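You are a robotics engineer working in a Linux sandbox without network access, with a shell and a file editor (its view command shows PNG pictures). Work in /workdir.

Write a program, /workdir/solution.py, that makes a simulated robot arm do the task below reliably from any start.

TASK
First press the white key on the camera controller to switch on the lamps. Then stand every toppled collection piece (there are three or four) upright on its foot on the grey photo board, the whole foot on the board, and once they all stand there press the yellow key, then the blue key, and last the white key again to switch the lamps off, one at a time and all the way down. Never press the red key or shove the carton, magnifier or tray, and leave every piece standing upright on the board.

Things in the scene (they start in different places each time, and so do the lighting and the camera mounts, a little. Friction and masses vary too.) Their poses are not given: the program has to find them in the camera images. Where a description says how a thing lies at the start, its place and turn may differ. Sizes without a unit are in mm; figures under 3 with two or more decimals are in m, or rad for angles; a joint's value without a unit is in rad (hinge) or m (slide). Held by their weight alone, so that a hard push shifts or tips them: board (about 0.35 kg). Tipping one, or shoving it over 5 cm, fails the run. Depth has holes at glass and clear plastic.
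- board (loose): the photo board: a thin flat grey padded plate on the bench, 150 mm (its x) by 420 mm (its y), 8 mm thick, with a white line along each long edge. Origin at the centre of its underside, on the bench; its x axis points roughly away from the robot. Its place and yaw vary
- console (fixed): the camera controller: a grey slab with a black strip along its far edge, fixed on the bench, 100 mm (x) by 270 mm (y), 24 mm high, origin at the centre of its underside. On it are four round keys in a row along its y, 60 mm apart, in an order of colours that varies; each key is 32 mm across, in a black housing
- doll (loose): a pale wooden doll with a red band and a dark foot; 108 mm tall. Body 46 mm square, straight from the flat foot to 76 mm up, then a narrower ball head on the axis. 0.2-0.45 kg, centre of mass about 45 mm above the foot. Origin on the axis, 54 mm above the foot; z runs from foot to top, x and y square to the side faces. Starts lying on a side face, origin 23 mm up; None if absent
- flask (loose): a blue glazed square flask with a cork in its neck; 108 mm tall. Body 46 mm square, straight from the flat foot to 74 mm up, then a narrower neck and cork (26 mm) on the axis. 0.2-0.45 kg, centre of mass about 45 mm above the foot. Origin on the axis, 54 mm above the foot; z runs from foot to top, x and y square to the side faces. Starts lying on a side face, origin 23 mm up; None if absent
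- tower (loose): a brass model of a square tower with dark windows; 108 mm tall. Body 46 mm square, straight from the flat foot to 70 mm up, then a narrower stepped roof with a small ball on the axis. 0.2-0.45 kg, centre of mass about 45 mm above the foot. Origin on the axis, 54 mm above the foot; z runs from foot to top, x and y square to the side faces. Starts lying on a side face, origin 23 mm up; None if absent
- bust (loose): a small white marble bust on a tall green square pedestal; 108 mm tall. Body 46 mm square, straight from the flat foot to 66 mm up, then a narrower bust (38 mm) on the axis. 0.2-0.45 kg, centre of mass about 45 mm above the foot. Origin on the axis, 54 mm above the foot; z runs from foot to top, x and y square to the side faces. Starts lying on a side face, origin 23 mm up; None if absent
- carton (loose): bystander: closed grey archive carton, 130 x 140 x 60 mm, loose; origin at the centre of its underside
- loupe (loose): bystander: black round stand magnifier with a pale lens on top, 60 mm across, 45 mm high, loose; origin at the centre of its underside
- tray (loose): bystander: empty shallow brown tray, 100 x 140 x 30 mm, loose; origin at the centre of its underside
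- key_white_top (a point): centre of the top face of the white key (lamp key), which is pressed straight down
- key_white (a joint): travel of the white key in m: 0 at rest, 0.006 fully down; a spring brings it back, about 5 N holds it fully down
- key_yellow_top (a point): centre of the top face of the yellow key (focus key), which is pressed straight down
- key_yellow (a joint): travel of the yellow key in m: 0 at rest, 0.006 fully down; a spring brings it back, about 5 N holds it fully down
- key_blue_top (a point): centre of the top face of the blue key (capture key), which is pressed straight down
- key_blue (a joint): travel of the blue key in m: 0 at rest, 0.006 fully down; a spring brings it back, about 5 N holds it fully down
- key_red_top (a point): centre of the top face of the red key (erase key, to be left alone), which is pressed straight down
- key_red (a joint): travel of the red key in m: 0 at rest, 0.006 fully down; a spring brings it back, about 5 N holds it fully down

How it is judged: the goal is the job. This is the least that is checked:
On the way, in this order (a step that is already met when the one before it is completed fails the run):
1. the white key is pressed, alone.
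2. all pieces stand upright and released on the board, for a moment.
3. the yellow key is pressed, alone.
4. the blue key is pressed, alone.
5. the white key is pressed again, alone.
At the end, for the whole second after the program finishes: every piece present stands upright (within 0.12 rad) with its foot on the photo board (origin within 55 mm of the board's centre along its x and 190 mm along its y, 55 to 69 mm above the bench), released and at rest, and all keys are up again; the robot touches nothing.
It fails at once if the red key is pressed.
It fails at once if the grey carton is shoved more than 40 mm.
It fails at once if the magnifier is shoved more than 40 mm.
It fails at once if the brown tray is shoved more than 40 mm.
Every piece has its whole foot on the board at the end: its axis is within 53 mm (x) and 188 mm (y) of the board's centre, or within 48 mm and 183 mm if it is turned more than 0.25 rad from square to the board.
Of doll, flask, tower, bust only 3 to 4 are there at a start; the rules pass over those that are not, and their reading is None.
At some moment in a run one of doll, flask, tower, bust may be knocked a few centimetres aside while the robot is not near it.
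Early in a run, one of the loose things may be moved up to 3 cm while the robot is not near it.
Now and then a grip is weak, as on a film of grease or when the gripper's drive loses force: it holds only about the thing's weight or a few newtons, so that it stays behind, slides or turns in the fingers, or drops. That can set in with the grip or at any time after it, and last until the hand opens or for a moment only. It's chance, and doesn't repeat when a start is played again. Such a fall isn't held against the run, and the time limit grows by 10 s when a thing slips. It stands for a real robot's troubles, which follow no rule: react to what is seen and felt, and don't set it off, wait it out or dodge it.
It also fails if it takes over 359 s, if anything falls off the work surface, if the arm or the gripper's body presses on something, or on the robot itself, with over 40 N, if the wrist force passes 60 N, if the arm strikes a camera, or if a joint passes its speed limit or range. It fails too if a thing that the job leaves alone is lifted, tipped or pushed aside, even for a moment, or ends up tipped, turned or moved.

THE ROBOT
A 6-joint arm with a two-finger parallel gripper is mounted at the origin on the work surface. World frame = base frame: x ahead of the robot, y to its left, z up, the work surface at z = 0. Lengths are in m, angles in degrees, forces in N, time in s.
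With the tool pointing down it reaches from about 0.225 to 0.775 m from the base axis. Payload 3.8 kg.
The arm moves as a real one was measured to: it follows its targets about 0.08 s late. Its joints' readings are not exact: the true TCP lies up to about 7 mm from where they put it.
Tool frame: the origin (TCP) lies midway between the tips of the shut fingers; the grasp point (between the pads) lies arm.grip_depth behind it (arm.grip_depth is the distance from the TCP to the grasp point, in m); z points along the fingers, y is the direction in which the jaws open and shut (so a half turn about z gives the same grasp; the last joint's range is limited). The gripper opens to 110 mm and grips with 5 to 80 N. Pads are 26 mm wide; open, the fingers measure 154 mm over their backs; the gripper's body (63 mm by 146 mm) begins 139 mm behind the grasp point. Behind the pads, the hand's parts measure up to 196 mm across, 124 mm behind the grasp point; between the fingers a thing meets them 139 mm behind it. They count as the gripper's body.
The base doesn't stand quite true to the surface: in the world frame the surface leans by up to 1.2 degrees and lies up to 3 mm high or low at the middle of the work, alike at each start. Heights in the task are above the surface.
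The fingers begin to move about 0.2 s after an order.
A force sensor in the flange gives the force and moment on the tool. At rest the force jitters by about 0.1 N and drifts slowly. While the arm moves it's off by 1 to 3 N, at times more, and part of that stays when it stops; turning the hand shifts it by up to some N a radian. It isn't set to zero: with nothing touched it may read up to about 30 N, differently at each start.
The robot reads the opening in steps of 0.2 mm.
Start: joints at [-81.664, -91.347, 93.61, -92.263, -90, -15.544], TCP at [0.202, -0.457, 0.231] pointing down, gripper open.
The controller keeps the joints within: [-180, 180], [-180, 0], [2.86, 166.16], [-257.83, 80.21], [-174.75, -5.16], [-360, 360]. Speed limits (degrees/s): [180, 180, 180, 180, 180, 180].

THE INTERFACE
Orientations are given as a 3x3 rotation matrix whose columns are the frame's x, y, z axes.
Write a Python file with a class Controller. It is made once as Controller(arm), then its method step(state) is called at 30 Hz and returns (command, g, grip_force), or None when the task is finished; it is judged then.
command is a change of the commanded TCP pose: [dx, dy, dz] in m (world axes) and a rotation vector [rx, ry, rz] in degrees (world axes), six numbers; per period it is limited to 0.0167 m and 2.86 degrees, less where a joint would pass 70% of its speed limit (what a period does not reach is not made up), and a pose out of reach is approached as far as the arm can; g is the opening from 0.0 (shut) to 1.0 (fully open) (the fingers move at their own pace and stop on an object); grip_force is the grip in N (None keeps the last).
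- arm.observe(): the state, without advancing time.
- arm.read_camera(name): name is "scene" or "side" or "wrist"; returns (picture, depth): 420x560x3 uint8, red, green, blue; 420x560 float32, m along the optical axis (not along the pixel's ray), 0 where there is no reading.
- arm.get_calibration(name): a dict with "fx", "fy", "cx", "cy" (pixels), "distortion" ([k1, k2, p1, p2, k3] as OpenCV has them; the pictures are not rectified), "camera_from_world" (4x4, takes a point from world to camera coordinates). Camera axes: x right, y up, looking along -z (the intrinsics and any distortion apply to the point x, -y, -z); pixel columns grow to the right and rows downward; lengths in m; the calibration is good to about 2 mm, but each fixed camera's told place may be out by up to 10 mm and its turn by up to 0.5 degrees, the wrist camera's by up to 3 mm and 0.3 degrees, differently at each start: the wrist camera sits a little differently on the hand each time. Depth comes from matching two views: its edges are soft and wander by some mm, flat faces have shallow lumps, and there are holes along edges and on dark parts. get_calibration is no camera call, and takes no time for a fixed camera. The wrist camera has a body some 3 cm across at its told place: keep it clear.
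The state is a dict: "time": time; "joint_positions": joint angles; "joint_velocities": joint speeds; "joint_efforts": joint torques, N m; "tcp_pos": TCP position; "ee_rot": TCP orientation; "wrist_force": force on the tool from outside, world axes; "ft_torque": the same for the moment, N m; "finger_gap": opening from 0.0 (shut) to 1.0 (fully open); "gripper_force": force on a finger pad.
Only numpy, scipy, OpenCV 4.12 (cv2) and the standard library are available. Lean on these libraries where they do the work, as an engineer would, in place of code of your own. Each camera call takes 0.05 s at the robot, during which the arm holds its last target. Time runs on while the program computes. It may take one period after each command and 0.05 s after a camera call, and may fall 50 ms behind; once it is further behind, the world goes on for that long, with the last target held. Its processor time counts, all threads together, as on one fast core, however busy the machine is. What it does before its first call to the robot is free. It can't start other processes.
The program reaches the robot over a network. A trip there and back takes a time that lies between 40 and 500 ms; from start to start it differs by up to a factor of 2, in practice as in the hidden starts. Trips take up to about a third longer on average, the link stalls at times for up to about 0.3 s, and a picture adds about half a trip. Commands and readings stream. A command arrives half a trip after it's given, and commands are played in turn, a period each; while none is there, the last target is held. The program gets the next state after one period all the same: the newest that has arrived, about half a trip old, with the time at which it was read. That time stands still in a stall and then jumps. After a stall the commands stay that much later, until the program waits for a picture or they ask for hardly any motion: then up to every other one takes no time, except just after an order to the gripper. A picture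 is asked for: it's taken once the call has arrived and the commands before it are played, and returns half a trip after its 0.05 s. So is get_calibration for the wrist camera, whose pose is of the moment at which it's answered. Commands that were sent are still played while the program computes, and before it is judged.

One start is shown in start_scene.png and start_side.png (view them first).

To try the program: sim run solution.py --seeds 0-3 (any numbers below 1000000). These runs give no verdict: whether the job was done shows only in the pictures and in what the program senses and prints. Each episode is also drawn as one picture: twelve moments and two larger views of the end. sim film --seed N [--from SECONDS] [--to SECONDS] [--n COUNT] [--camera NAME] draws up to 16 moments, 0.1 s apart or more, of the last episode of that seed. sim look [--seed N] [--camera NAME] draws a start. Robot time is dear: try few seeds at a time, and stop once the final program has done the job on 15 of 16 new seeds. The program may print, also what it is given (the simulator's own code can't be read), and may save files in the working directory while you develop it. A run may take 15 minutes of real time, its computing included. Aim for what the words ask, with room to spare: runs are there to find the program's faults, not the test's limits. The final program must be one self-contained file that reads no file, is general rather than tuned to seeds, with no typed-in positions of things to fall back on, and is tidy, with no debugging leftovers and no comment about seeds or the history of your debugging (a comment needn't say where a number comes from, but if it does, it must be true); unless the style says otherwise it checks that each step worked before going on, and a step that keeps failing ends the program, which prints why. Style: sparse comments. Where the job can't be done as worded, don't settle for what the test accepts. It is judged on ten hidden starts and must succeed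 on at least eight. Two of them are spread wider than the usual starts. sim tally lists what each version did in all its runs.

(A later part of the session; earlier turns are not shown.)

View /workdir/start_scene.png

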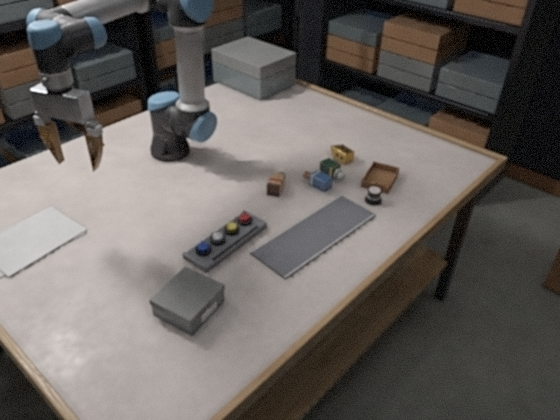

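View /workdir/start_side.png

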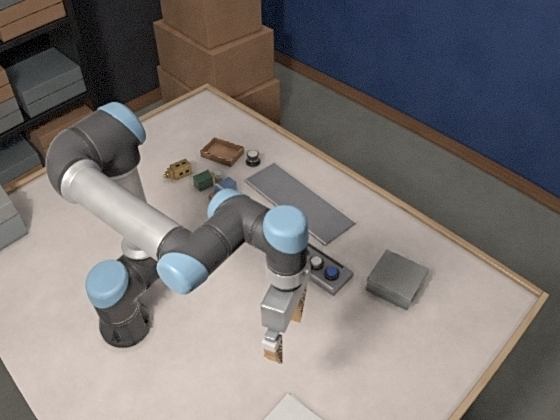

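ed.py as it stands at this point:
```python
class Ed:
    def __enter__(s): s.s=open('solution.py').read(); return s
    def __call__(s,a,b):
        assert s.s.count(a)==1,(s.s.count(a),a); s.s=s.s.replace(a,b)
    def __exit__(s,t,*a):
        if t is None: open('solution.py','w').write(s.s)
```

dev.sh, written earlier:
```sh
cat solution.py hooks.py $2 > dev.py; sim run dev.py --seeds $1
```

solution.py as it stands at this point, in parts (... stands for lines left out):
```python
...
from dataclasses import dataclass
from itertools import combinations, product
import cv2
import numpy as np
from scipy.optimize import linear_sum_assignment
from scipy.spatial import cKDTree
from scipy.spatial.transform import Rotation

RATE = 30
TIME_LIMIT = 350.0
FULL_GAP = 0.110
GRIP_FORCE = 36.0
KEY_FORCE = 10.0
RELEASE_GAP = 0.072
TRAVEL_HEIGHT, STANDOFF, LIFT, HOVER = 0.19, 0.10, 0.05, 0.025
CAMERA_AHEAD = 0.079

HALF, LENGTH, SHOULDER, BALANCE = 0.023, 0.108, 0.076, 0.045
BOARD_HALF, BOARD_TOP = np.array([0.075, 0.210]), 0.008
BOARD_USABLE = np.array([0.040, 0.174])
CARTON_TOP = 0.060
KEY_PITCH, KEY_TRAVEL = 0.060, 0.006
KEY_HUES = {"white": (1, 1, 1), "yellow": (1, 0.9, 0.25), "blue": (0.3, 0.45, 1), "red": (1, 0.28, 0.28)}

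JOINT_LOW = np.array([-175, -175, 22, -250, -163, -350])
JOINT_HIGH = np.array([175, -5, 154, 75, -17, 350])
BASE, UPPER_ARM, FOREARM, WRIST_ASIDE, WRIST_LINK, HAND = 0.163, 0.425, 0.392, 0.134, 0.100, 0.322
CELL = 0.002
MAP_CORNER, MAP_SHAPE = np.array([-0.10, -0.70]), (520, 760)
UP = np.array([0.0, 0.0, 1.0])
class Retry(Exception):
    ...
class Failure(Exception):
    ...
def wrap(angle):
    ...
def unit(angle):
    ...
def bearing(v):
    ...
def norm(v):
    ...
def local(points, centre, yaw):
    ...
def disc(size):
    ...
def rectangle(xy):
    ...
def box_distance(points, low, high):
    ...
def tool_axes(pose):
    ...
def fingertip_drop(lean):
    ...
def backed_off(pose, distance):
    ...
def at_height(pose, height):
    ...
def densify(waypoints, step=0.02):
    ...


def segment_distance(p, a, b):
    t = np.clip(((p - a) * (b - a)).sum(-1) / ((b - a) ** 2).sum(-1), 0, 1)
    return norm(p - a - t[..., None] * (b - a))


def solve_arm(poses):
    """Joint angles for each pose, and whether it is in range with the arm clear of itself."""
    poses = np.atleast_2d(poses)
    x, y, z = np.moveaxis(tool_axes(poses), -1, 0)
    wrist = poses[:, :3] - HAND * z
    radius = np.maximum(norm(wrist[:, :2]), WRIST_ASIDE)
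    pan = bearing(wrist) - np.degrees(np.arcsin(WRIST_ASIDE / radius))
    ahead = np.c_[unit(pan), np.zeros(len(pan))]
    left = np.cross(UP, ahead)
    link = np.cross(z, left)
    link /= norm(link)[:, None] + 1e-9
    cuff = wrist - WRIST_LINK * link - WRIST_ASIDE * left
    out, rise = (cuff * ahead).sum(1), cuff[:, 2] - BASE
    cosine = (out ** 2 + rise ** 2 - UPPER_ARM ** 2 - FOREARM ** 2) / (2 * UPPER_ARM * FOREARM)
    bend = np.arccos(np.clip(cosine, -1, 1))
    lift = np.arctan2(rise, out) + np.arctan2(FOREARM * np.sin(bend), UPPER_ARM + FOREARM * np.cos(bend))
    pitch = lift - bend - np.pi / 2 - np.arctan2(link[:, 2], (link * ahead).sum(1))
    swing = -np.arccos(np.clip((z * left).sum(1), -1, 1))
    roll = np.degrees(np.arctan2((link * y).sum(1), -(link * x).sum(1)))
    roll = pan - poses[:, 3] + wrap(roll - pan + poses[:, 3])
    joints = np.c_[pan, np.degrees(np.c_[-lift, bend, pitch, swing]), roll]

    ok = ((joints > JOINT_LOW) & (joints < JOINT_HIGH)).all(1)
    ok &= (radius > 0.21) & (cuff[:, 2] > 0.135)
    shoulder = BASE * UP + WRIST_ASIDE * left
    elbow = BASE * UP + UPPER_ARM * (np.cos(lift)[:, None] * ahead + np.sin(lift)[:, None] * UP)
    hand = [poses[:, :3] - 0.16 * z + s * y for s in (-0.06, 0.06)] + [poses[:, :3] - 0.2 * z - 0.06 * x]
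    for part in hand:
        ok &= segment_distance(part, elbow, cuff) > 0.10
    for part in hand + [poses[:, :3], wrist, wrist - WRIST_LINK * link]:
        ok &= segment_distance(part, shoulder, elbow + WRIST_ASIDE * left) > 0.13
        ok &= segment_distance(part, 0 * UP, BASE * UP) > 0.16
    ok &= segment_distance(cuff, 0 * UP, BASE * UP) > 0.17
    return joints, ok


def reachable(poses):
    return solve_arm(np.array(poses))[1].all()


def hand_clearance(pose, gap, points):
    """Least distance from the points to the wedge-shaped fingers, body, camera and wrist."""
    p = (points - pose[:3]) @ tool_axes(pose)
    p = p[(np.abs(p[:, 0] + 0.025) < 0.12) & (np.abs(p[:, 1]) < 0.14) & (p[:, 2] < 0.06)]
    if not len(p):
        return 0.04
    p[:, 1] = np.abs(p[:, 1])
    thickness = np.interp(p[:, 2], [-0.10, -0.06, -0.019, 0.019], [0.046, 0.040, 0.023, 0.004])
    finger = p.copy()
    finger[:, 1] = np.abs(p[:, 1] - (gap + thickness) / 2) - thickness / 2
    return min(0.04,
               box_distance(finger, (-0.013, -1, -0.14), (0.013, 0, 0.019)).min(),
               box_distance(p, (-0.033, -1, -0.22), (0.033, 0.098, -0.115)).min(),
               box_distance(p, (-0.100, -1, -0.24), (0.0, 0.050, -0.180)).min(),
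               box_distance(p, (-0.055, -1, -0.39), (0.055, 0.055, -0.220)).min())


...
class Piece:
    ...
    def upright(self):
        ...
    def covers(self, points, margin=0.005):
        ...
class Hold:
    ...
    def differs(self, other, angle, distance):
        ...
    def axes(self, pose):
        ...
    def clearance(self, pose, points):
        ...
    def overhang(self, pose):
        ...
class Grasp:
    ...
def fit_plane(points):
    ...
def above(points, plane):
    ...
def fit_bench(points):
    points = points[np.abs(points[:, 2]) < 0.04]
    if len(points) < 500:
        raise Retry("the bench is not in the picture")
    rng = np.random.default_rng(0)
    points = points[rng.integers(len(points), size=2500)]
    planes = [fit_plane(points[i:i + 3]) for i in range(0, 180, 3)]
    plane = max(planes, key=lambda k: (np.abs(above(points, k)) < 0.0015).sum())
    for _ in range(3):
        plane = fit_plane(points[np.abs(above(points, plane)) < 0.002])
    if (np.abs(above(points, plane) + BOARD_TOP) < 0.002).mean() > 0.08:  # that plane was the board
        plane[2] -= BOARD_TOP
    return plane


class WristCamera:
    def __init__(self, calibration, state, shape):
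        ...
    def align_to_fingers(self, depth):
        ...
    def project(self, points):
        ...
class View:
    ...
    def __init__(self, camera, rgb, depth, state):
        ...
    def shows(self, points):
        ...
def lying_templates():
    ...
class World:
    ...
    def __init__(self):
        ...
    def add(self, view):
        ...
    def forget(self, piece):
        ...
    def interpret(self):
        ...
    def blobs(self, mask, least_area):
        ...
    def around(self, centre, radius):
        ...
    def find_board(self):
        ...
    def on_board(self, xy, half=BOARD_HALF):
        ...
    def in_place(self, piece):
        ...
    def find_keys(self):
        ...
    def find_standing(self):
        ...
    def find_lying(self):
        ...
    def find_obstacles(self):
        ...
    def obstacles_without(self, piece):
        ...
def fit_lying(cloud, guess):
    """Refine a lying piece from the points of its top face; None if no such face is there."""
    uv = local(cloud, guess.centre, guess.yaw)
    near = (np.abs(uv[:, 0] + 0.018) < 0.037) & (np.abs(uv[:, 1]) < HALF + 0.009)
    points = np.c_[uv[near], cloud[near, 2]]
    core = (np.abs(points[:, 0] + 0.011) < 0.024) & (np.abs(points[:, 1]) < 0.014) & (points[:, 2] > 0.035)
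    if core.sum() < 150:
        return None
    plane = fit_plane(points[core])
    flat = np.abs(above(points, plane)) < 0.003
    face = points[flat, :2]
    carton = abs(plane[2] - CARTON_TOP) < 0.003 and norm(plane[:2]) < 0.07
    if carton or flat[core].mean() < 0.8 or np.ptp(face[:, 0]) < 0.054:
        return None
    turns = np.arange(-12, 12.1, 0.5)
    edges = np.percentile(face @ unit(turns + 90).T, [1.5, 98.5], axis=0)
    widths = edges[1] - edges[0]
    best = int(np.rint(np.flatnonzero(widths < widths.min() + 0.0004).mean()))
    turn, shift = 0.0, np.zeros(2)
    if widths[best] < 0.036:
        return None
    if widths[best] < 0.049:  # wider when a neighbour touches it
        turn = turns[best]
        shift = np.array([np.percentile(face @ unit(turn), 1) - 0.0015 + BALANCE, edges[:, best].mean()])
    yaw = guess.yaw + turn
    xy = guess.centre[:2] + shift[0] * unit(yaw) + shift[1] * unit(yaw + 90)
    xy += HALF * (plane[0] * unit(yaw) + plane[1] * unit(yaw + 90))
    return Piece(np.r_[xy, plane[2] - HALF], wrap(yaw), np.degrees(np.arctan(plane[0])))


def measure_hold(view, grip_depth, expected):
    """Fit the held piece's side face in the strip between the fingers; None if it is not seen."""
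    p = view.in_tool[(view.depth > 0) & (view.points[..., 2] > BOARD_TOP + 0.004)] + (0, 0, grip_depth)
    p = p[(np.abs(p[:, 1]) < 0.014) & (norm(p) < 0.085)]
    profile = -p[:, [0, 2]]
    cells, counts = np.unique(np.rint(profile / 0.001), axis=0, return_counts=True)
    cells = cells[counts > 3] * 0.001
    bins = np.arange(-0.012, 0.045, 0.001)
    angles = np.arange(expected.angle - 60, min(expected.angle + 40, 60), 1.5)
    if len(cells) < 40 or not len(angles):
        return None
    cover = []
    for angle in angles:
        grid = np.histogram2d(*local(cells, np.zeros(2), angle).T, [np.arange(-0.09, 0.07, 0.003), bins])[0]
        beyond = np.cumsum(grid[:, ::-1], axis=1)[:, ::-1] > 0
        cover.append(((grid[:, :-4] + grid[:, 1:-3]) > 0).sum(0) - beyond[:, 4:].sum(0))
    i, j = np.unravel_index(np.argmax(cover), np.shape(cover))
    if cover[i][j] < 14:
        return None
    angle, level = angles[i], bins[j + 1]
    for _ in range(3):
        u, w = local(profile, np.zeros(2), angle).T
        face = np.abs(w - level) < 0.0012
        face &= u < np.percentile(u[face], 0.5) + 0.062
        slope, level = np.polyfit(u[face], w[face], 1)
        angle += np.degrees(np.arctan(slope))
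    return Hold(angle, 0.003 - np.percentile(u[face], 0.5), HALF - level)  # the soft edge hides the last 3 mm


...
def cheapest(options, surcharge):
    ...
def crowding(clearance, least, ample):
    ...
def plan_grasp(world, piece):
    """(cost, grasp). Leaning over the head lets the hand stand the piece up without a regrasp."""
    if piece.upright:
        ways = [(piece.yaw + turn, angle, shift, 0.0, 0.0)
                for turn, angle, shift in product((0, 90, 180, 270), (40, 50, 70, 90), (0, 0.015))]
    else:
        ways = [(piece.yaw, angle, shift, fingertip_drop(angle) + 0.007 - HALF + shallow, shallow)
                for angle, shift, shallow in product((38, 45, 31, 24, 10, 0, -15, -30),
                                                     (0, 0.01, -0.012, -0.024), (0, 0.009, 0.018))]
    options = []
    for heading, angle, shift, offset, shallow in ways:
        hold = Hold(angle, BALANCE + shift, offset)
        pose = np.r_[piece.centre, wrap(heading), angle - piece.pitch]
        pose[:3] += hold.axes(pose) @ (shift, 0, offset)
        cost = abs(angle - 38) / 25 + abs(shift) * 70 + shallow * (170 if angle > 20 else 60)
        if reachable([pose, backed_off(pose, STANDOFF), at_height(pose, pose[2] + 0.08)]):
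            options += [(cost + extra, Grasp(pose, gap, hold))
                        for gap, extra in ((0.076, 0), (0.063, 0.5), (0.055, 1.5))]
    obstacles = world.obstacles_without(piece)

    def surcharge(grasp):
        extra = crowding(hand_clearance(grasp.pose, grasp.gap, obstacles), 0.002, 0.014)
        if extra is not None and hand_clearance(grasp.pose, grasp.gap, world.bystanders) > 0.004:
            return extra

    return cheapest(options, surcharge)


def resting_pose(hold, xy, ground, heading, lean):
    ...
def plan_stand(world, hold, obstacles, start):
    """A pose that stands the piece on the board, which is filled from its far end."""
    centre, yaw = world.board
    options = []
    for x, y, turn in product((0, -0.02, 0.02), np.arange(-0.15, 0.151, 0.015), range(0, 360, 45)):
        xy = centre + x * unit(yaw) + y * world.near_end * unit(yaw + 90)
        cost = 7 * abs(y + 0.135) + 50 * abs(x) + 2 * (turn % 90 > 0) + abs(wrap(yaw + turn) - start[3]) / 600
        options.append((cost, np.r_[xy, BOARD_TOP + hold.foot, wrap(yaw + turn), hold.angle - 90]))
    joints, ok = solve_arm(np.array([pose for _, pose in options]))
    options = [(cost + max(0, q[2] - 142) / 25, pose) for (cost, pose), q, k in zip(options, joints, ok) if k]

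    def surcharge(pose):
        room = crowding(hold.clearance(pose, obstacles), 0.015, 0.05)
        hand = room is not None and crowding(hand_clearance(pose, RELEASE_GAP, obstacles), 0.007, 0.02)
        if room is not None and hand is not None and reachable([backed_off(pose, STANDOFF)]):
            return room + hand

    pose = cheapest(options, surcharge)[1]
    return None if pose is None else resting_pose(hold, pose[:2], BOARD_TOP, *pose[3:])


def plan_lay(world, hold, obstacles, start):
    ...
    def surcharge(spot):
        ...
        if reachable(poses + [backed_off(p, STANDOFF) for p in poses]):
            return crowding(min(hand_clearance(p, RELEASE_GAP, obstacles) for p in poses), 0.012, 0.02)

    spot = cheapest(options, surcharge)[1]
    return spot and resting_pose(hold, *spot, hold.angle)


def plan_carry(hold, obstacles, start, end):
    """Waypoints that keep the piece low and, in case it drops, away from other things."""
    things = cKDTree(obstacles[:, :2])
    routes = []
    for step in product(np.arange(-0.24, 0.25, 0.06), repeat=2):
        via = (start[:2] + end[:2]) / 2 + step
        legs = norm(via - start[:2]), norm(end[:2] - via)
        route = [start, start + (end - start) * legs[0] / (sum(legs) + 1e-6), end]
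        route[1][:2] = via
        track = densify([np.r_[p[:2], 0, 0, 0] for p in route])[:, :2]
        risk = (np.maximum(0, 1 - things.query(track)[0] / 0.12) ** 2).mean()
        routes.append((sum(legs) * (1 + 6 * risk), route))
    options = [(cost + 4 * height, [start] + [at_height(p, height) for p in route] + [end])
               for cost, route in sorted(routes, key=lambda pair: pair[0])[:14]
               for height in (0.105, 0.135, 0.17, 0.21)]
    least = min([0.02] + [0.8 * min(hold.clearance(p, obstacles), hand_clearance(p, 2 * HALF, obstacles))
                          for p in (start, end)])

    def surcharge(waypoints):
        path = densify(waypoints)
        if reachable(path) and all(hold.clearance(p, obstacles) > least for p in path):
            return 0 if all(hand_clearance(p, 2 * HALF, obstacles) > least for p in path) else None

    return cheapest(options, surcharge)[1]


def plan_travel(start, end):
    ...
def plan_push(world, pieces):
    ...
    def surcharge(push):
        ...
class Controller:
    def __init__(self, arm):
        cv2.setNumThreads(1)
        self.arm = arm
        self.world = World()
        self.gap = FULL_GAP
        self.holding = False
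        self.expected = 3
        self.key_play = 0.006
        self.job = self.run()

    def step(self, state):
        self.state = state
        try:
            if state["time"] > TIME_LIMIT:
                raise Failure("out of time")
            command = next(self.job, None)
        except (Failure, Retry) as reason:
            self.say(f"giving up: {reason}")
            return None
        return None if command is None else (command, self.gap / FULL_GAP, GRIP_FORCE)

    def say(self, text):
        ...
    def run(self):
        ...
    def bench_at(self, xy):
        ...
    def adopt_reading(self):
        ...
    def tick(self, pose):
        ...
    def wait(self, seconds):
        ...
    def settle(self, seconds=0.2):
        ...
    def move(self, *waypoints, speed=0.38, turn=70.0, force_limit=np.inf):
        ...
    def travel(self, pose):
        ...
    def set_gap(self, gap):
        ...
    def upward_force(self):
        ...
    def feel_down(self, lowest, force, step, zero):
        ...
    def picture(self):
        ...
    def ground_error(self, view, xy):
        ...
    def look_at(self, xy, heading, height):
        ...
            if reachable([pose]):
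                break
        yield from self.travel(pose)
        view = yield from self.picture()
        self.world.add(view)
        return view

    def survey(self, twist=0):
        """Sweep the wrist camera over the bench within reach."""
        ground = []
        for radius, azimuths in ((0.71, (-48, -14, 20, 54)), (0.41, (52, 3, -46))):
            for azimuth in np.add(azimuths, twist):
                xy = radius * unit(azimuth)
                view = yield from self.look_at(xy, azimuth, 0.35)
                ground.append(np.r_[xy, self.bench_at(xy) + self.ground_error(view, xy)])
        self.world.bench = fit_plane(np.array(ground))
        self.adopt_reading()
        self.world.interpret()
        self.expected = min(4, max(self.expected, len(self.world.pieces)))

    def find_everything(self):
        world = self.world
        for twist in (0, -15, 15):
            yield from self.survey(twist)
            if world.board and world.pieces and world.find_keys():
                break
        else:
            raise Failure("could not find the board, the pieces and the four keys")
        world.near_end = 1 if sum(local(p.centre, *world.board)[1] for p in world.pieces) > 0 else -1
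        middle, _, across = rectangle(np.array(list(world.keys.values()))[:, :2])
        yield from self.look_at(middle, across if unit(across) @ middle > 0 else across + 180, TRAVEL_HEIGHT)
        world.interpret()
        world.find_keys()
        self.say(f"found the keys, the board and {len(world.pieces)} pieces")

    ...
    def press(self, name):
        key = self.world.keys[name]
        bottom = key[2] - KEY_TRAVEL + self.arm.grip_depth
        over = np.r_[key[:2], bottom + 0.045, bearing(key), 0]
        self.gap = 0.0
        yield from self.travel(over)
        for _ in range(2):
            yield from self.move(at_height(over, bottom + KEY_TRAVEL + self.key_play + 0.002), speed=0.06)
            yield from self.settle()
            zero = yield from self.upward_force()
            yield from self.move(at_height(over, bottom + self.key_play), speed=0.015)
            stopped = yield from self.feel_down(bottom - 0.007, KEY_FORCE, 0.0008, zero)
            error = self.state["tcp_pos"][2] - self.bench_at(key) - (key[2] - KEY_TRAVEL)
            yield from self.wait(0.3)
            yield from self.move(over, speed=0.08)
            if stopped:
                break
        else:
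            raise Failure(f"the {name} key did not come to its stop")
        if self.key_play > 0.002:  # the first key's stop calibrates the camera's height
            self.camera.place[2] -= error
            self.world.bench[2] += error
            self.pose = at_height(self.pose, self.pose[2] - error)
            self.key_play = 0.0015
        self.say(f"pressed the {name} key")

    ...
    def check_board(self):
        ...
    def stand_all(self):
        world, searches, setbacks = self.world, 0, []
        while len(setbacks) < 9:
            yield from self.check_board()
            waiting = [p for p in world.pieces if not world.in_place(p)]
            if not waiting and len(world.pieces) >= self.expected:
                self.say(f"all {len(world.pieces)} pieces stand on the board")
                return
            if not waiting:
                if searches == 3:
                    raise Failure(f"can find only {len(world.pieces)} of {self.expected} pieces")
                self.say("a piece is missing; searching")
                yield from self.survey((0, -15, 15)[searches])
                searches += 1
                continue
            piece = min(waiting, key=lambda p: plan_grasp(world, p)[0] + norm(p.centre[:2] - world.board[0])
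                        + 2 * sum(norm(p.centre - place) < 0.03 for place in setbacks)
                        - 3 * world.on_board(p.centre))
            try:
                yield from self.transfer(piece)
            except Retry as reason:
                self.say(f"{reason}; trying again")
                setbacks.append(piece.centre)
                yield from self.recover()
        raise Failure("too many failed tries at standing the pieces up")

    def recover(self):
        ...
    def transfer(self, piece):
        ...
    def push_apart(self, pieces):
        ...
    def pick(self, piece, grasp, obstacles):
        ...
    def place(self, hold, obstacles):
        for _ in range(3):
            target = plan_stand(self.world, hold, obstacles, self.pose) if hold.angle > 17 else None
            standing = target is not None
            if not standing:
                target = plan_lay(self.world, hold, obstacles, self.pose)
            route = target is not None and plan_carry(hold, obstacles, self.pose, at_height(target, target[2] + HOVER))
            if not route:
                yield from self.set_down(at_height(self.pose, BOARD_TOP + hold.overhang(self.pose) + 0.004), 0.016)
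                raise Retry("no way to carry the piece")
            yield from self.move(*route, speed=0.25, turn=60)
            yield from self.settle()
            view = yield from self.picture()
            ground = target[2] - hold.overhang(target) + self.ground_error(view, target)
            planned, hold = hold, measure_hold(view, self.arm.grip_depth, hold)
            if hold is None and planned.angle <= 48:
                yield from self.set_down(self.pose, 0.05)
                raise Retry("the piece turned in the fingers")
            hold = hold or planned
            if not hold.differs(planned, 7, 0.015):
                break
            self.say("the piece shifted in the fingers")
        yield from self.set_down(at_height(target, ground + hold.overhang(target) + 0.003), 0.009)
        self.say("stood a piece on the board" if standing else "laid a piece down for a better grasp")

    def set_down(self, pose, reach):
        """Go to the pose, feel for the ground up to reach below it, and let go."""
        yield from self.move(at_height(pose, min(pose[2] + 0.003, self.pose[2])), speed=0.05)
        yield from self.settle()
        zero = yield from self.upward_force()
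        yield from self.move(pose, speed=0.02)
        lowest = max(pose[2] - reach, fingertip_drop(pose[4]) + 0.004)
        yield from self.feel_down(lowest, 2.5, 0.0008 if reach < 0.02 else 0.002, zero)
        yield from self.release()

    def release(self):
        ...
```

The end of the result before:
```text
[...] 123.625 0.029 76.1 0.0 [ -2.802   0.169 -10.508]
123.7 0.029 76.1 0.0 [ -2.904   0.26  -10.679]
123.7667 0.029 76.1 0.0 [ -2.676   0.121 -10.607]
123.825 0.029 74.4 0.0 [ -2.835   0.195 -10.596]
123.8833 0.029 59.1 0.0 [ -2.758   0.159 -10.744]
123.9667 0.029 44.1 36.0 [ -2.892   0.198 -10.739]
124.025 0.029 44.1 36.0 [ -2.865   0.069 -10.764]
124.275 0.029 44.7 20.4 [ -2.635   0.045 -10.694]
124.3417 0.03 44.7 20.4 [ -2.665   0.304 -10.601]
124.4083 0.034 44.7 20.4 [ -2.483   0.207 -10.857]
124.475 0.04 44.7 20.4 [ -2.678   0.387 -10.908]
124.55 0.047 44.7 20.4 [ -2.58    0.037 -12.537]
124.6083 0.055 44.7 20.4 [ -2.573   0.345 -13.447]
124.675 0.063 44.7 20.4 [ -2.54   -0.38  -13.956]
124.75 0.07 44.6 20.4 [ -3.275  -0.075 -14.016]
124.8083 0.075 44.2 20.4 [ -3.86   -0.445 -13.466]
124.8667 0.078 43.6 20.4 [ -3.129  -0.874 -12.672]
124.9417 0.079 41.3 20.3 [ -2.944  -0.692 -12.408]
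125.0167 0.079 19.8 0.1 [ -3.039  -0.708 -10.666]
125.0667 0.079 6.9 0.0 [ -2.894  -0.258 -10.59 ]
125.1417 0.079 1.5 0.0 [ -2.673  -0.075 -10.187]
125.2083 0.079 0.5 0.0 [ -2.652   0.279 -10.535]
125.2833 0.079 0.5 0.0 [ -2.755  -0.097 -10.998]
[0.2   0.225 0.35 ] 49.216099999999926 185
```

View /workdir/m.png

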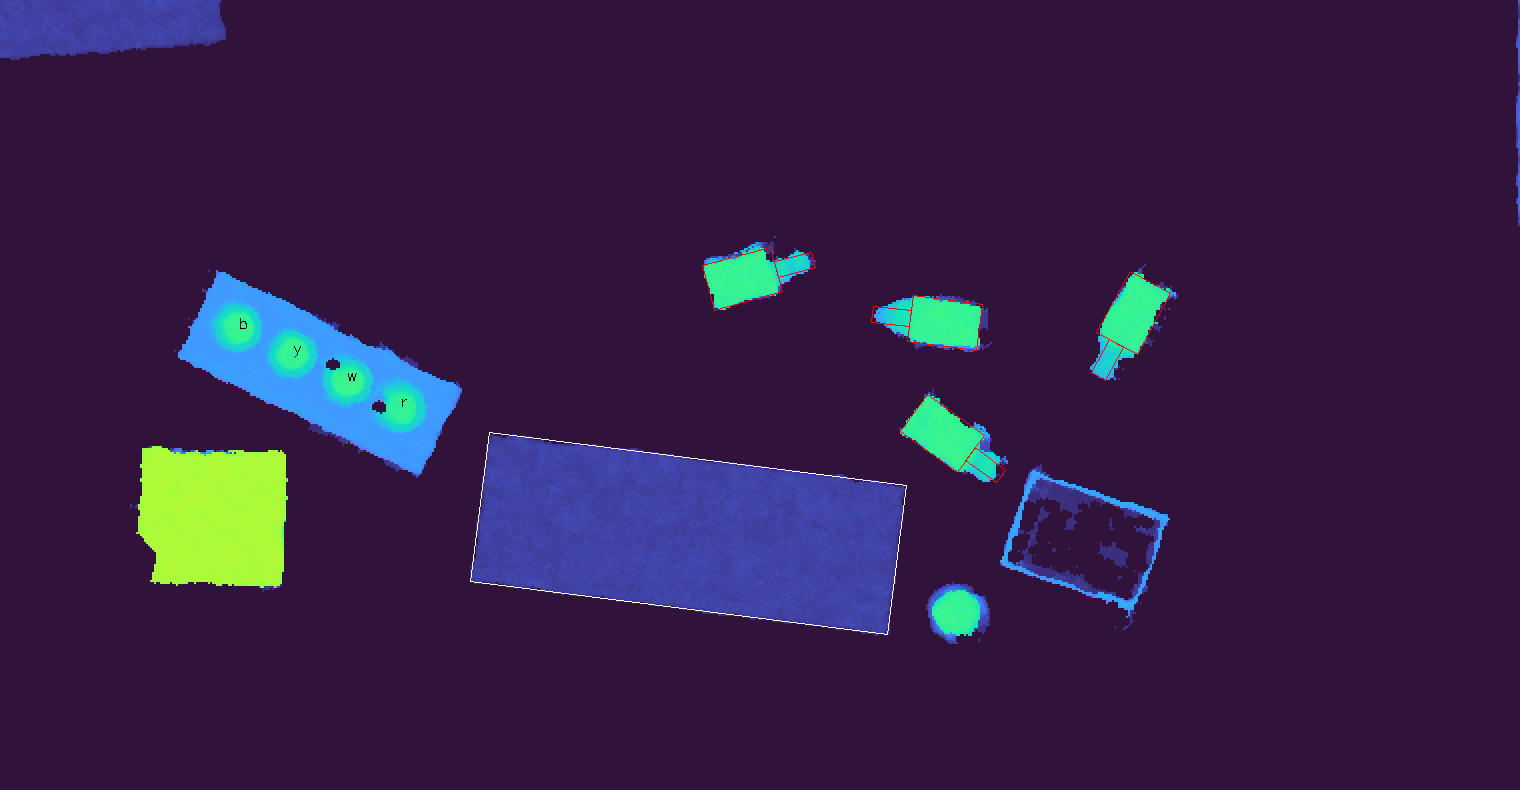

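```bash
cd /workdir; python3 - <<'E'
import pickle,numpy as np
for f in('d/r_26666.pkl','d/r_97058.pkl'):
  sh,log,_=pickle.load(open(f,'rb'))
  print([(round(st['time']),round(st['finger_gap']*110,1),round(st['gripper_force'])) for st,pose,tcp,gap,h in log[::45] if h])
from ed import Ed
with Ed() as rep:
    rep("TIME_LIMIT = 350.0\n","")
    rep("""            if state["time"] > TIME_LIMIT:
                raise Failure("out of time")
""","")
    rep("RELEASE_GAP = 0.072","RELEASE_GAP = 0.066")
    rep("BOARD_USABLE =","SLOTS = np.array([-0.147, -0.049, 0.049, 0.147])\nBOARD_USABLE =")
    rep('''def solve_arm(poses):
    """Joint angles for each pose, and whether it is in range with the arm clear of itself."""
    poses = np.atleast_2d(poses)
    x, y, z = np.moveaxis(tool_axes(poses), -1, 0)
    wrist =''','''def wrist_frame(poses):
    """The wrist's centre, the arm's pan, and the direction of the fifth axis."""
    z = tool_axes(poses)[..., 2]
    wrist =''')
    rep('''    ahead = np.c_[unit(pan), np.zeros(len(pan))]
    left = np.cross(UP, ahead)
    link = np.cross(z, left)
    link /= norm(link)[:, None] + 1e-9
''','''    link = np.cross(z, np.c_[unit(pan + 90), np.zeros(len(pan))])
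    return wrist, pan, link / (norm(link)[:, None] + 1e-9)


def solve_arm(poses):
    """Joint angles for each pose, and whether it is in range with the arm clear of itself."""
    x, y, z = np.moveaxis(tool_axes(poses), -1, 0)
    wrist, pan, link = wrist_frame(poses)
    ahead = np.c_[unit(pan), np.zeros(len(pan))]
    left = np.cross(UP, ahead)
''')
    rep("(radius > 0.21)","(norm(wrist[:, :2]) > 0.21)")
    rep('''def hand_clearance(''','''def wrist_is_clear(pose, points):
    (wrist,), (pan,), (link,) = wrist_frame(pose[None])
    corner = wrist - WRIST_LINK * link
    housings = (wrist, corner - 0.03 * link), (corner, corner - np.r_[0.15 * unit(pan + 90), 0])
    return all((segment_distance(points, a, b) > 0.068).all() for a, b in housings)


def hand_clearance(''')
    rep('''    finger[:, 1] = np.abs(p[:, 1] - (gap + thickness) / 2) - thickness / 2
''','''    finger[:, 1] = np.maximum(p[:, 1] - gap / 2 - thickness, np.where(p[:, 2] > -0.04, gap / 2 - p[:, 1], -1))
''')
    rep('''    carton = abs(plane[2] - CARTON_TOP) < 0.003 and norm(plane[:2]) < 0.07
''','''    carton = (np.abs(points[core, 2] - CARTON_TOP) < 0.003).mean() > 0.55
''')
    rep("(38, 45, 31, 24, 10,","(38, 45, 33, 25, 10,")
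    rep('''grasp.gap, world.bystanders) > 0.004:
            return extra
''','''grasp.gap, world.bystanders) > 0.004:
            return extra if wrist_is_clear(grasp.pose, obstacles) else None
''')
    rep("np.arange(-0.15, 0.151, 0.015)","np.linspace(SLOTS[0], SLOTS[-1], 19)")
    rep("(0, -0.02, 0.02), np","(0, -0.025, 0.025), np")
    rep('''        cost = 7 * abs(y + 0.135) + 50 * abs(x) + 2 * (turn % 90 > 0) + abs(wrap(yaw + turn) - start[3]) / 600
''','''        cost = 12 * y + 60 * np.abs(y - SLOTS).min() + 80 * abs(x) + 2 * (turn % 90 > 0)
        cost += abs(wrap(turn)) / 200 + abs(wrap(yaw + turn) - start[3]) / 600
''')
    rep('''        hand = room is not None and crowding(hand_clearance(pose, RELEASE_GAP, obstacles), 0.007, 0.02)
        if room is not None and hand is not None and reachable([backed_off(pose, STANDOFF)]):
''','''        hand = None if room is None else crowding(hand_clearance(pose, RELEASE_GAP, obstacles), 0.007, 0.015)
        if hand is not None and wrist_is_clear(pose, obstacles) and reachable([backed_off(pose, STANDOFF)]):
''')
    rep("def plan_carry(hold,","def plan_carry(world, hold,")
    rep('''    things = cKDTree(obstacles[:, :2])
''','''    hazards = (3, cKDTree(obstacles[:, :2])), (20, cKDTree(world.bystanders[:, :2]))
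''')
    rep('''        risk = (np.maximum(0, 1 - things.query(track)[0] / 0.12) ** 2).mean()
        routes.append((sum(legs) * (1 + 6 * risk), route))
''','''        risk = sum(weight * np.maximum(0, 1 - tree.query(track)[0] / 0.13) ** 2 for weight, tree in hazards)
        routes.append((sum(legs) * (1 + risk.mean()), route))
''')
    rep('''            route = target is not None and plan_carry(hold, obstacles, self.pose, at_height(target, target[2] + HOVER))
''','''            route = None
            if target is not None:
                route = plan_carry(self.world, hold, obstacles, self.pose, at_height(target, target[2] + HOVER))
''')
    rep("        self.expected = 3\n","        self.expected = 3\n        self.surveys = 0\n")
    rep("def survey(self, twist=0):","def survey(self):")
    rep("        ground = []\n","        twist = (0, 14, -14)[self.surveys % 3]\n        self.surveys += 1\n        ground = []\n")
    rep("""        for twist in (0, -15, 15):
            yield from self.survey(twist)
""","""        for _ in range(3):
            yield from self.survey()
""")
    rep("""            if not waiting and len(world.pieces) >= self.expected:
""","""            if not waiting and len(world.pieces) >= (self.expected if self.surveys > 1 else 4):
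""")
    rep("""                self.say("a piece is missing; searching")
                yield from self.survey((0, -15, 15)[searches])
""","""                self.say("searching for another piece")
                yield from self.survey()
""")
    rep("hold.overhang(target) + 0.003), 0.009)","hold.overhang(target) + 0.002), 0.009)")
    rep("0.0008 if reach","0.001 if reach")
    rep("KEY_FORCE, 0.0008","KEY_FORCE, 0.001")
E
cat > inj1.py <<'E'

_D=Controller
class Controller(_D):
    n=0; k=0; was=False
    def step(s,st):
        r=super().step(st)
        if r is None: return r
        if s.holding and not s.was: s.n+=1
        s.was=s.holding
        if s.holding:
            d=local(s.pose,*s.world.board)
            if s.n==2 and s.world.on_board(s.pose,BOARD_HALF+.01): s.k=1
            if s.n==2 and s.k==1:
                s.c=getattr(s,'c',0)+1
                if s.c<8: return r[0],.6,r[2]
            if s.n==4 and s.pose[4]<10: return r[0],r[1],5
        return r
    def place(s,hold,ob):
        if s.n==1:
            c,y=s.world.board; s.world.board=(c+.055*unit(y),y)
        yield from super().place(hold,ob)
E
sh dev.sh 3-4 inj1.py
```

```text
[(42, 44.1, 36), (44, 44.1, 36), (46, 44.1, 36), (48, 44.1, 36), (64, 44.2, 36), (66, 44.2, 36), (67, 44.2, 36), (69, 44.2, 36), (84, 44.1, 36), (86, 44.1, 36), (88, 44.1, 36), (90, 44.1, 36), (105, 44.1, 36), (107, 44.1, 36), (109, 44.1, 36), (125, 44.7, 20), (140, 44.1, 36), (142, 44.1, 36), (143, 44.1, 36), (146, 44.1, 36), (148, 44.1, 36)]
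[(40, 44.2, 36), (41, 44.2, 36), (43, 44.2, 36), (45, 44.2, 36), (47, 44.2, 36), (62, 44.1, 36), (64, 44.1, 36), (65, 44.1, 36), (67, 44.1, 36), (69, 44.1, 36), (83, 44.1, 36), (85, 44.1, 36), (87, 44.1, 36), (89, 44.1, 36), (102, 44.4, 36), (104, 44.4, 36), (106, 44.4, 36), (108, 44.4, 36), (121, 44.2, 36), (122, 44.2, 36), (124, 44.2, 36), (126, 44.2, 36)]
seed 3: ran (150.57 s, 7.16 s of it while the program computed)
  peaks (forces smoothed over 0.04 s; joint_speed as a share of its limit): {'wrist_N': 19.75, 'joint_speed': 0.53}
  printed:
     16.7 s  found the keys, the board and 3 pieces
          feel True 65.1:-0.2(-0.0) 64.1:0.5(0.0) 63.1:1.6(0.1) 62.1:2.1(0.1) 61.1:2.5(0.1) 60.1:3.3(0.1) 59.1:3.9(0.2) 58.1:4.2(0.2) 57.1:8.8(0.4) 56.1:18.4(0.7)
     27.3 s  pressed the white key
          board [ 0.5585 -0.1946] 1.8 [-0.0786  0.0239 -0.22  ] [([-149.0, 367.0], 78, 0, ''), ([-108.0, 618.0], -103, 0, ''), ([-54.0, 357.0], -106, 0, '')]
          pick [0.3986 0.1712 0.023 ] 80 -0 [ 0.3986  0.1712  0.03   79.5    38.1551] 0.076 clear 0.0092
          hold [38.     0.045  0.007] -> [38.7556  0.0444  0.0069]
          hold [38.7556  0.0444  0.0069] -> [38.7868  0.0456  0.0068]
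          down [  0.6101  -0.3411   0.0569   0.6821 -51.2444] [ -59.  -65.  122. -178.  -47.  -47.]
          feel True 56.9:-0.0(-0.5) 55.9:-0.2(-0.5) 54.9:1.1(-0.3) 53.9:6.8(0.4)
     48.2 s  stood a piece on the board
          board [ 0.5579 -0.196 ] 0.9 [-0.0786  0.0239 -0.22  ] [([36.0, -73.0], 0, 90, ''), ([-58.0, 358.0], -103, 1, ''), ([-118.0, 617.0], -102, 0, '')]
          pick [0.4971 0.16   0.0233] -103 1 [   0.4971    0.1601    0.0302 -103.       36.9929] 0.076 clear 0.0400
          hold [38.     0.045  0.007] -> [35.7021  0.0473  0.0071]
     62.2 s  the piece slipped out of the fingers; trying again
          board [ 0.5584 -0.1941] 1.9 [-0.0786  0.0239 -0.22  ] [([34.0, -76.0], 4, 90, ''), ([-36.0, 136.0], -57, 1, ''), ([-106.0, 613.0], -102, 0, '')]
          pick [ 0.5203 -0.0592  0.0312] -55 0 [  0.5203  -0.0592   0.0382 -55.      37.5286] 0.076 clear 0.0190
          hold [38.     0.045  0.007] -> [36.6413  0.0479  0.0069]
          hold [36.6413  0.0479  0.0069] -> [36.6051  0.0498  0.0067]
          down [  0.5306  -0.3425   0.0611   1.0416 -53.3587] [ -70.  -72.  132. -174.  -41.  -60.]
          feel True 61.1:0.3(-0.3) 60.1:0.0(-0.3) 59.1:-0.1(-0.3) 58.1:-0.2(-0.4) 57.1:-0.1(-0.3) 56.1:2.7(0.0)
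     86.7 s  stood a piece on the board
          board [ 0.5591 -0.194 ] 1.5 [-0.0786  0.0239 -0.22  ] [([-24.0, -146.0], 86, 90, ''), ([35.0, -76.0], 91, 90, ''), ([-110.0, 612.0], -102, 0, '')]
          pick [0.4323 0.4162 0.0233] -101 -0 [   0.4323    0.4162    0.0303 -101.       38.2311] 0.076 clear 0.0400
          hold [38.     0.045  0.007] -> [36.3314  0.0453  0.0072]
          hold [36.3314  0.0453  0.0072] -> [35.9118  0.0462  0.0072]
          down [  0.5515  -0.1779   0.0574   1.5074 -53.6686] [ -55.  -76.  146. -196.  -48.  -42.]
          feel True 57.4:0.0(-0.4) 56.4:0.3(-0.3) 55.4:6.1(0.3)
    107.8 s  stood a piece on the board
          board [ 0.5586 -0.1937] 1.7 [-0.0786  0.0239 -0.22  ] [([-24.0, -146.0], 0, 90, ''), ([1.0, 17.0], -2, 90, ''), ([35.0, -76.0], 3, 90, '')]
    110.0 s  searching for another piece
          board [ 0.5594 -0.195 ] 1.1 [-0.0786  0.0239 -0.22  ] [([-24.0, -145.0], 6, 90, ''), ([0.0, 17.0], 178, 90, ''), ([35.0, -74.0], 4, 90, '')]
    126.2 s  all 3 pieces stand on the board
          feel True 60.4:4.8(0.2) 59.4:9.6(0.5) 58.4:17.6(1.0)
    133.5 s  pressed the yellow key
          feel True 60.7:3.9(0.2) 59.7:6.7(0.3) 58.7:15.6(0.7)
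    140.1 s  pressed the blue key
          feel True 60.6:4.5(0.2) 59.6:7.5(0.3) 58.6:16.9(0.7)
    146.7 s  pressed the white key
          board [ 0.5592 -0.1933] 1.3 [-0.0786  0.0239 -0.22  ] [([-23.0, -147.0], 6, 90, ''), ([0.0, 16.0], 91, 90, ''), ([34.0, -76.0], 4, 90, '')]
    148.8 s  all 3 pieces stand on the board
    148.8 s  done
    d/r_319586.pkl
seed 4: ran (179.61 s, 7.98 s of it while the program computed)
  peaks (forces smoothed over 0.04 s; joint_speed as a share of its limit): {'wrist_N': 18.63, 'joint_speed': 0.53}
  printed:
     17.3 s  found the keys, the board and 4 pieces
          feel True 64.8:0.3(0.0) 63.8:1.5(0.1) 62.8:2.0(0.2) 61.8:2.5(0.2) 60.8:3.0(0.2) 59.8:3.4(0.2) 58.8:4.1(0.3) 57.8:4.5(0.3) 56.8:9.0(0.5) 55.8:17.5(1.0)
     28.0 s  pressed the white key
          board [ 0.6694 -0.1967] -7.3 [-0.0776  0.0238 -0.2202] [([-198.0, 198.0], 12, 0, ''), ([-244.0, 454.0], 116, 0, ''), ([-229.0, 561.0], 102, -1, ''), ([-173.0, 350.0], -92, 1, '')]
          pick [0.4998 0.0298 0.0227] 6 -0 [ 0.4998  0.0298  0.0297  5.5    38.4537] 0.076 clear 0.0230
          hold [38.     0.045  0.007] -> [38.4956  0.0445  0.0073]
          hold [38.4956  0.0445  0.0073] -> [38.1162  0.0453  0.0071]
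          down [  0.6979  -0.3486   0.0561  -7.3412 -51.5044] [ -49.  -58.  112. -187.  -58.  -29.]
          feel True 56.1:7.2(0.4)
     47.9 s  stood a piece on the board
          board [ 0.67   -0.1969] -7.2 [-0.0776  0.0238 -0.2202] [([53.0, -145.0], 180, 90, ''), ([-244.0, 454.0], 114, 0, ''), ([-229.0, 562.0], 102, -1, ''), ([-173.0, 349.0], -93, 1, '')]
          pick [ 0.7035 -0.3485  0.053 ] 175 90 [  0.7035  -0.3485   0.053  -94.8097 -50.    ] 0.076 clear 0.0400
          hold [40.     0.045  0.   ] -> [39.3701  0.0744  0.0025]
          down [  0.7035  -0.3485   0.0838 -94.8097 -50.    ] [ -19.  -48.   78. -136. -138.   69.]
          feel True 83.8:4.6(0.1)
     64.0 s  the piece slipped in the fingers; trying again
          board [ 0.6695 -0.1974] -6.8 [-0.0776  0.0238 -0.2202] [([51.0, -144.0], 180, 90, ''), ([-170.0, 353.0], -91, 2, ''), ([-224.0, 564.0], 102, -1, ''), ([-238.0, 455.0], 111, 0, '')]
          pick [ 0.704  -0.3489  0.053 ] 173 90 [  0.704   -0.3489   0.053  -97.0778 -50.    ] 0.076 clear 0.0400
          hold [40.     0.045  0.   ] -> [38.8342  0.0433  0.0019]
          hold [38.8342  0.0433  0.0019] -> [38.6536  0.0411  0.0019]
          down [  0.6486  -0.3438   0.0515  -7.125  -51.1658] [ -53.  -62.  119. -187.  -56.  -33.]
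          feel True 51.5:15.1(1.5)
     86.1 s  stood a piece on the board
          board [ 0.6688 -0.197 ] -7.3 [-0.0776  0.0238 -0.2202] [([1.0, -146.0], 181, 90, ''), ([-172.0, 351.0], -91, 1, ''), ([-241.0, 455.0], 113, 0, ''), ([-228.0, 562.0], 102, -1, '')]
          pick [0.5448 0.1742 0.0229] -100 0 [   0.5448    0.1743    0.0298 -100.       37.5904] 0.076 clear 0.0400
          hold [38.     0.045  0.007] -> [35.9926  0.0464  0.0076]
          hold [35.9926  0.0464  0.0076] -> [36.0567  0.0485  0.0074]
          down [  0.6552  -0.2432   0.0589  -7.275  -54.0074] [ -45.  -64.  128. -201.  -60.  -25.]
          feel True 58.9:-0.2(-0.4) 57.9:-0.2(-0.4) 56.9:-0.2(-0.4) 55.9:-0.1(-0.4) 54.9:1.0(-0.3) 53.9:6.0(0.4)
    108.5 s  stood a piece on the board
          board [ 0.6695 -0.197 ] -7.2 [-0.0776  0.0238 -0.2202] [([-0.0, -145.0], 182, 90, ''), ([-3.0, -46.0], 91, 90, ''), ([-224.0, 563.0], 103, 0, ''), ([-240.0, 456.0], 114, -1, '')]
          pick [0.5168 0.3923 0.0228] 97 -1 [ 0.5168  0.3924  0.0298 97.     38.5678] 0.076 clear 0.0199
          hold [38.     0.045  0.007] -> [39.2092  0.0451  0.0075]
          hold [39.2092  0.0451  0.0075] -> [39.2943  0.0486  0.0072]
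          down [  0.6682  -0.1474   0.059   -7.1694 -50.7908] [ -33.  -67.  129. -200.  -70.  -17.]
          feel True 59.0:-0.3(-0.5) 58.0:-0.1(-0.5) 57.0:0.0(-0.5) 56.0:0.2(-0.5) 55.0:3.4(-0.0)
    131.0 s  stood a piece on the board
          board [ 0.6696 -0.1968] -7.4 [-0.0776  0.0238 -0.2202] [([0.0, -146.0], 180, 90, ''), ([-2.0, -46.0], 91, 90, ''), ([-3.0, 49.0], 90, 90, ''), ([-243.0, 455.0], 115, 0, '')]
          pick [0.4857 0.2899 0.0229] 109 -0 [  0.4857   0.29     0.0299 109.      38.4333] 0.076 clear 0.0400
          hold [38.     0.045  0.007] -> [38.9313  0.0442  0.0076]
          hold [38.9313  0.0442  0.0076] -> [38.6599  0.0471  0.0074]
          down [  0.6803  -0.0481   0.0576  -7.125  -51.0687] [ -20.  -67.  130. -203.  -80.   -8.]
          feel True 57.6:-0.1(-0.7) 56.6:-0.2(-0.8) 55.6:1.5(-0.5) 54.6:5.8(0.2)
    152.9 s  stood a piece on the board
          board [ 0.6684 -0.1973] -7.1 [-0.0776  0.0238 -0.2202] [([1.0, -145.0], 183, 90, ''), ([-2.0, -45.0], 87, 90, ''), ([-2.0, 50.0], 92, 90, ''), ([-2.0, 148.0], 181, 90, '')]
    155.4 s  all 4 pieces stand on the board
          feel True 60.3:4.1(0.2) 59.3:5.5(0.3) 58.3:13.9(0.7)
    162.3 s  pressed the yellow key
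          feel True 60.3:4.4(0.2) 59.3:5.5(0.3) 58.3:13.6(0.7)
    169.1 s  pressed the blue key
          feel True 60.3:4.1(0.2) 59.3:5.7(0.3) 58.3:13.7(0.7)
    175.9 s  pressed the white key
          board [ 0.6696 -0.1964] -7.2 [-0.0776  0.0238 -0.2202] [([-1.0, -146.0], 90, 90, ''), ([-2.0, -46.0], 91, 90, ''), ([-4.0, 49.0], 90, 90, ''), ([-4.0, 146.0], 180, 90, '')]
    178.0 s  all 4 pieces stand on the board
    178.0 s  done
    d/r_801943.pkl
seed 3 drawn, picture: /workdir/pics/film_11_3.png
seed 4 drawn, picture: /workdir/pics/film_11_4.png
2 run
```

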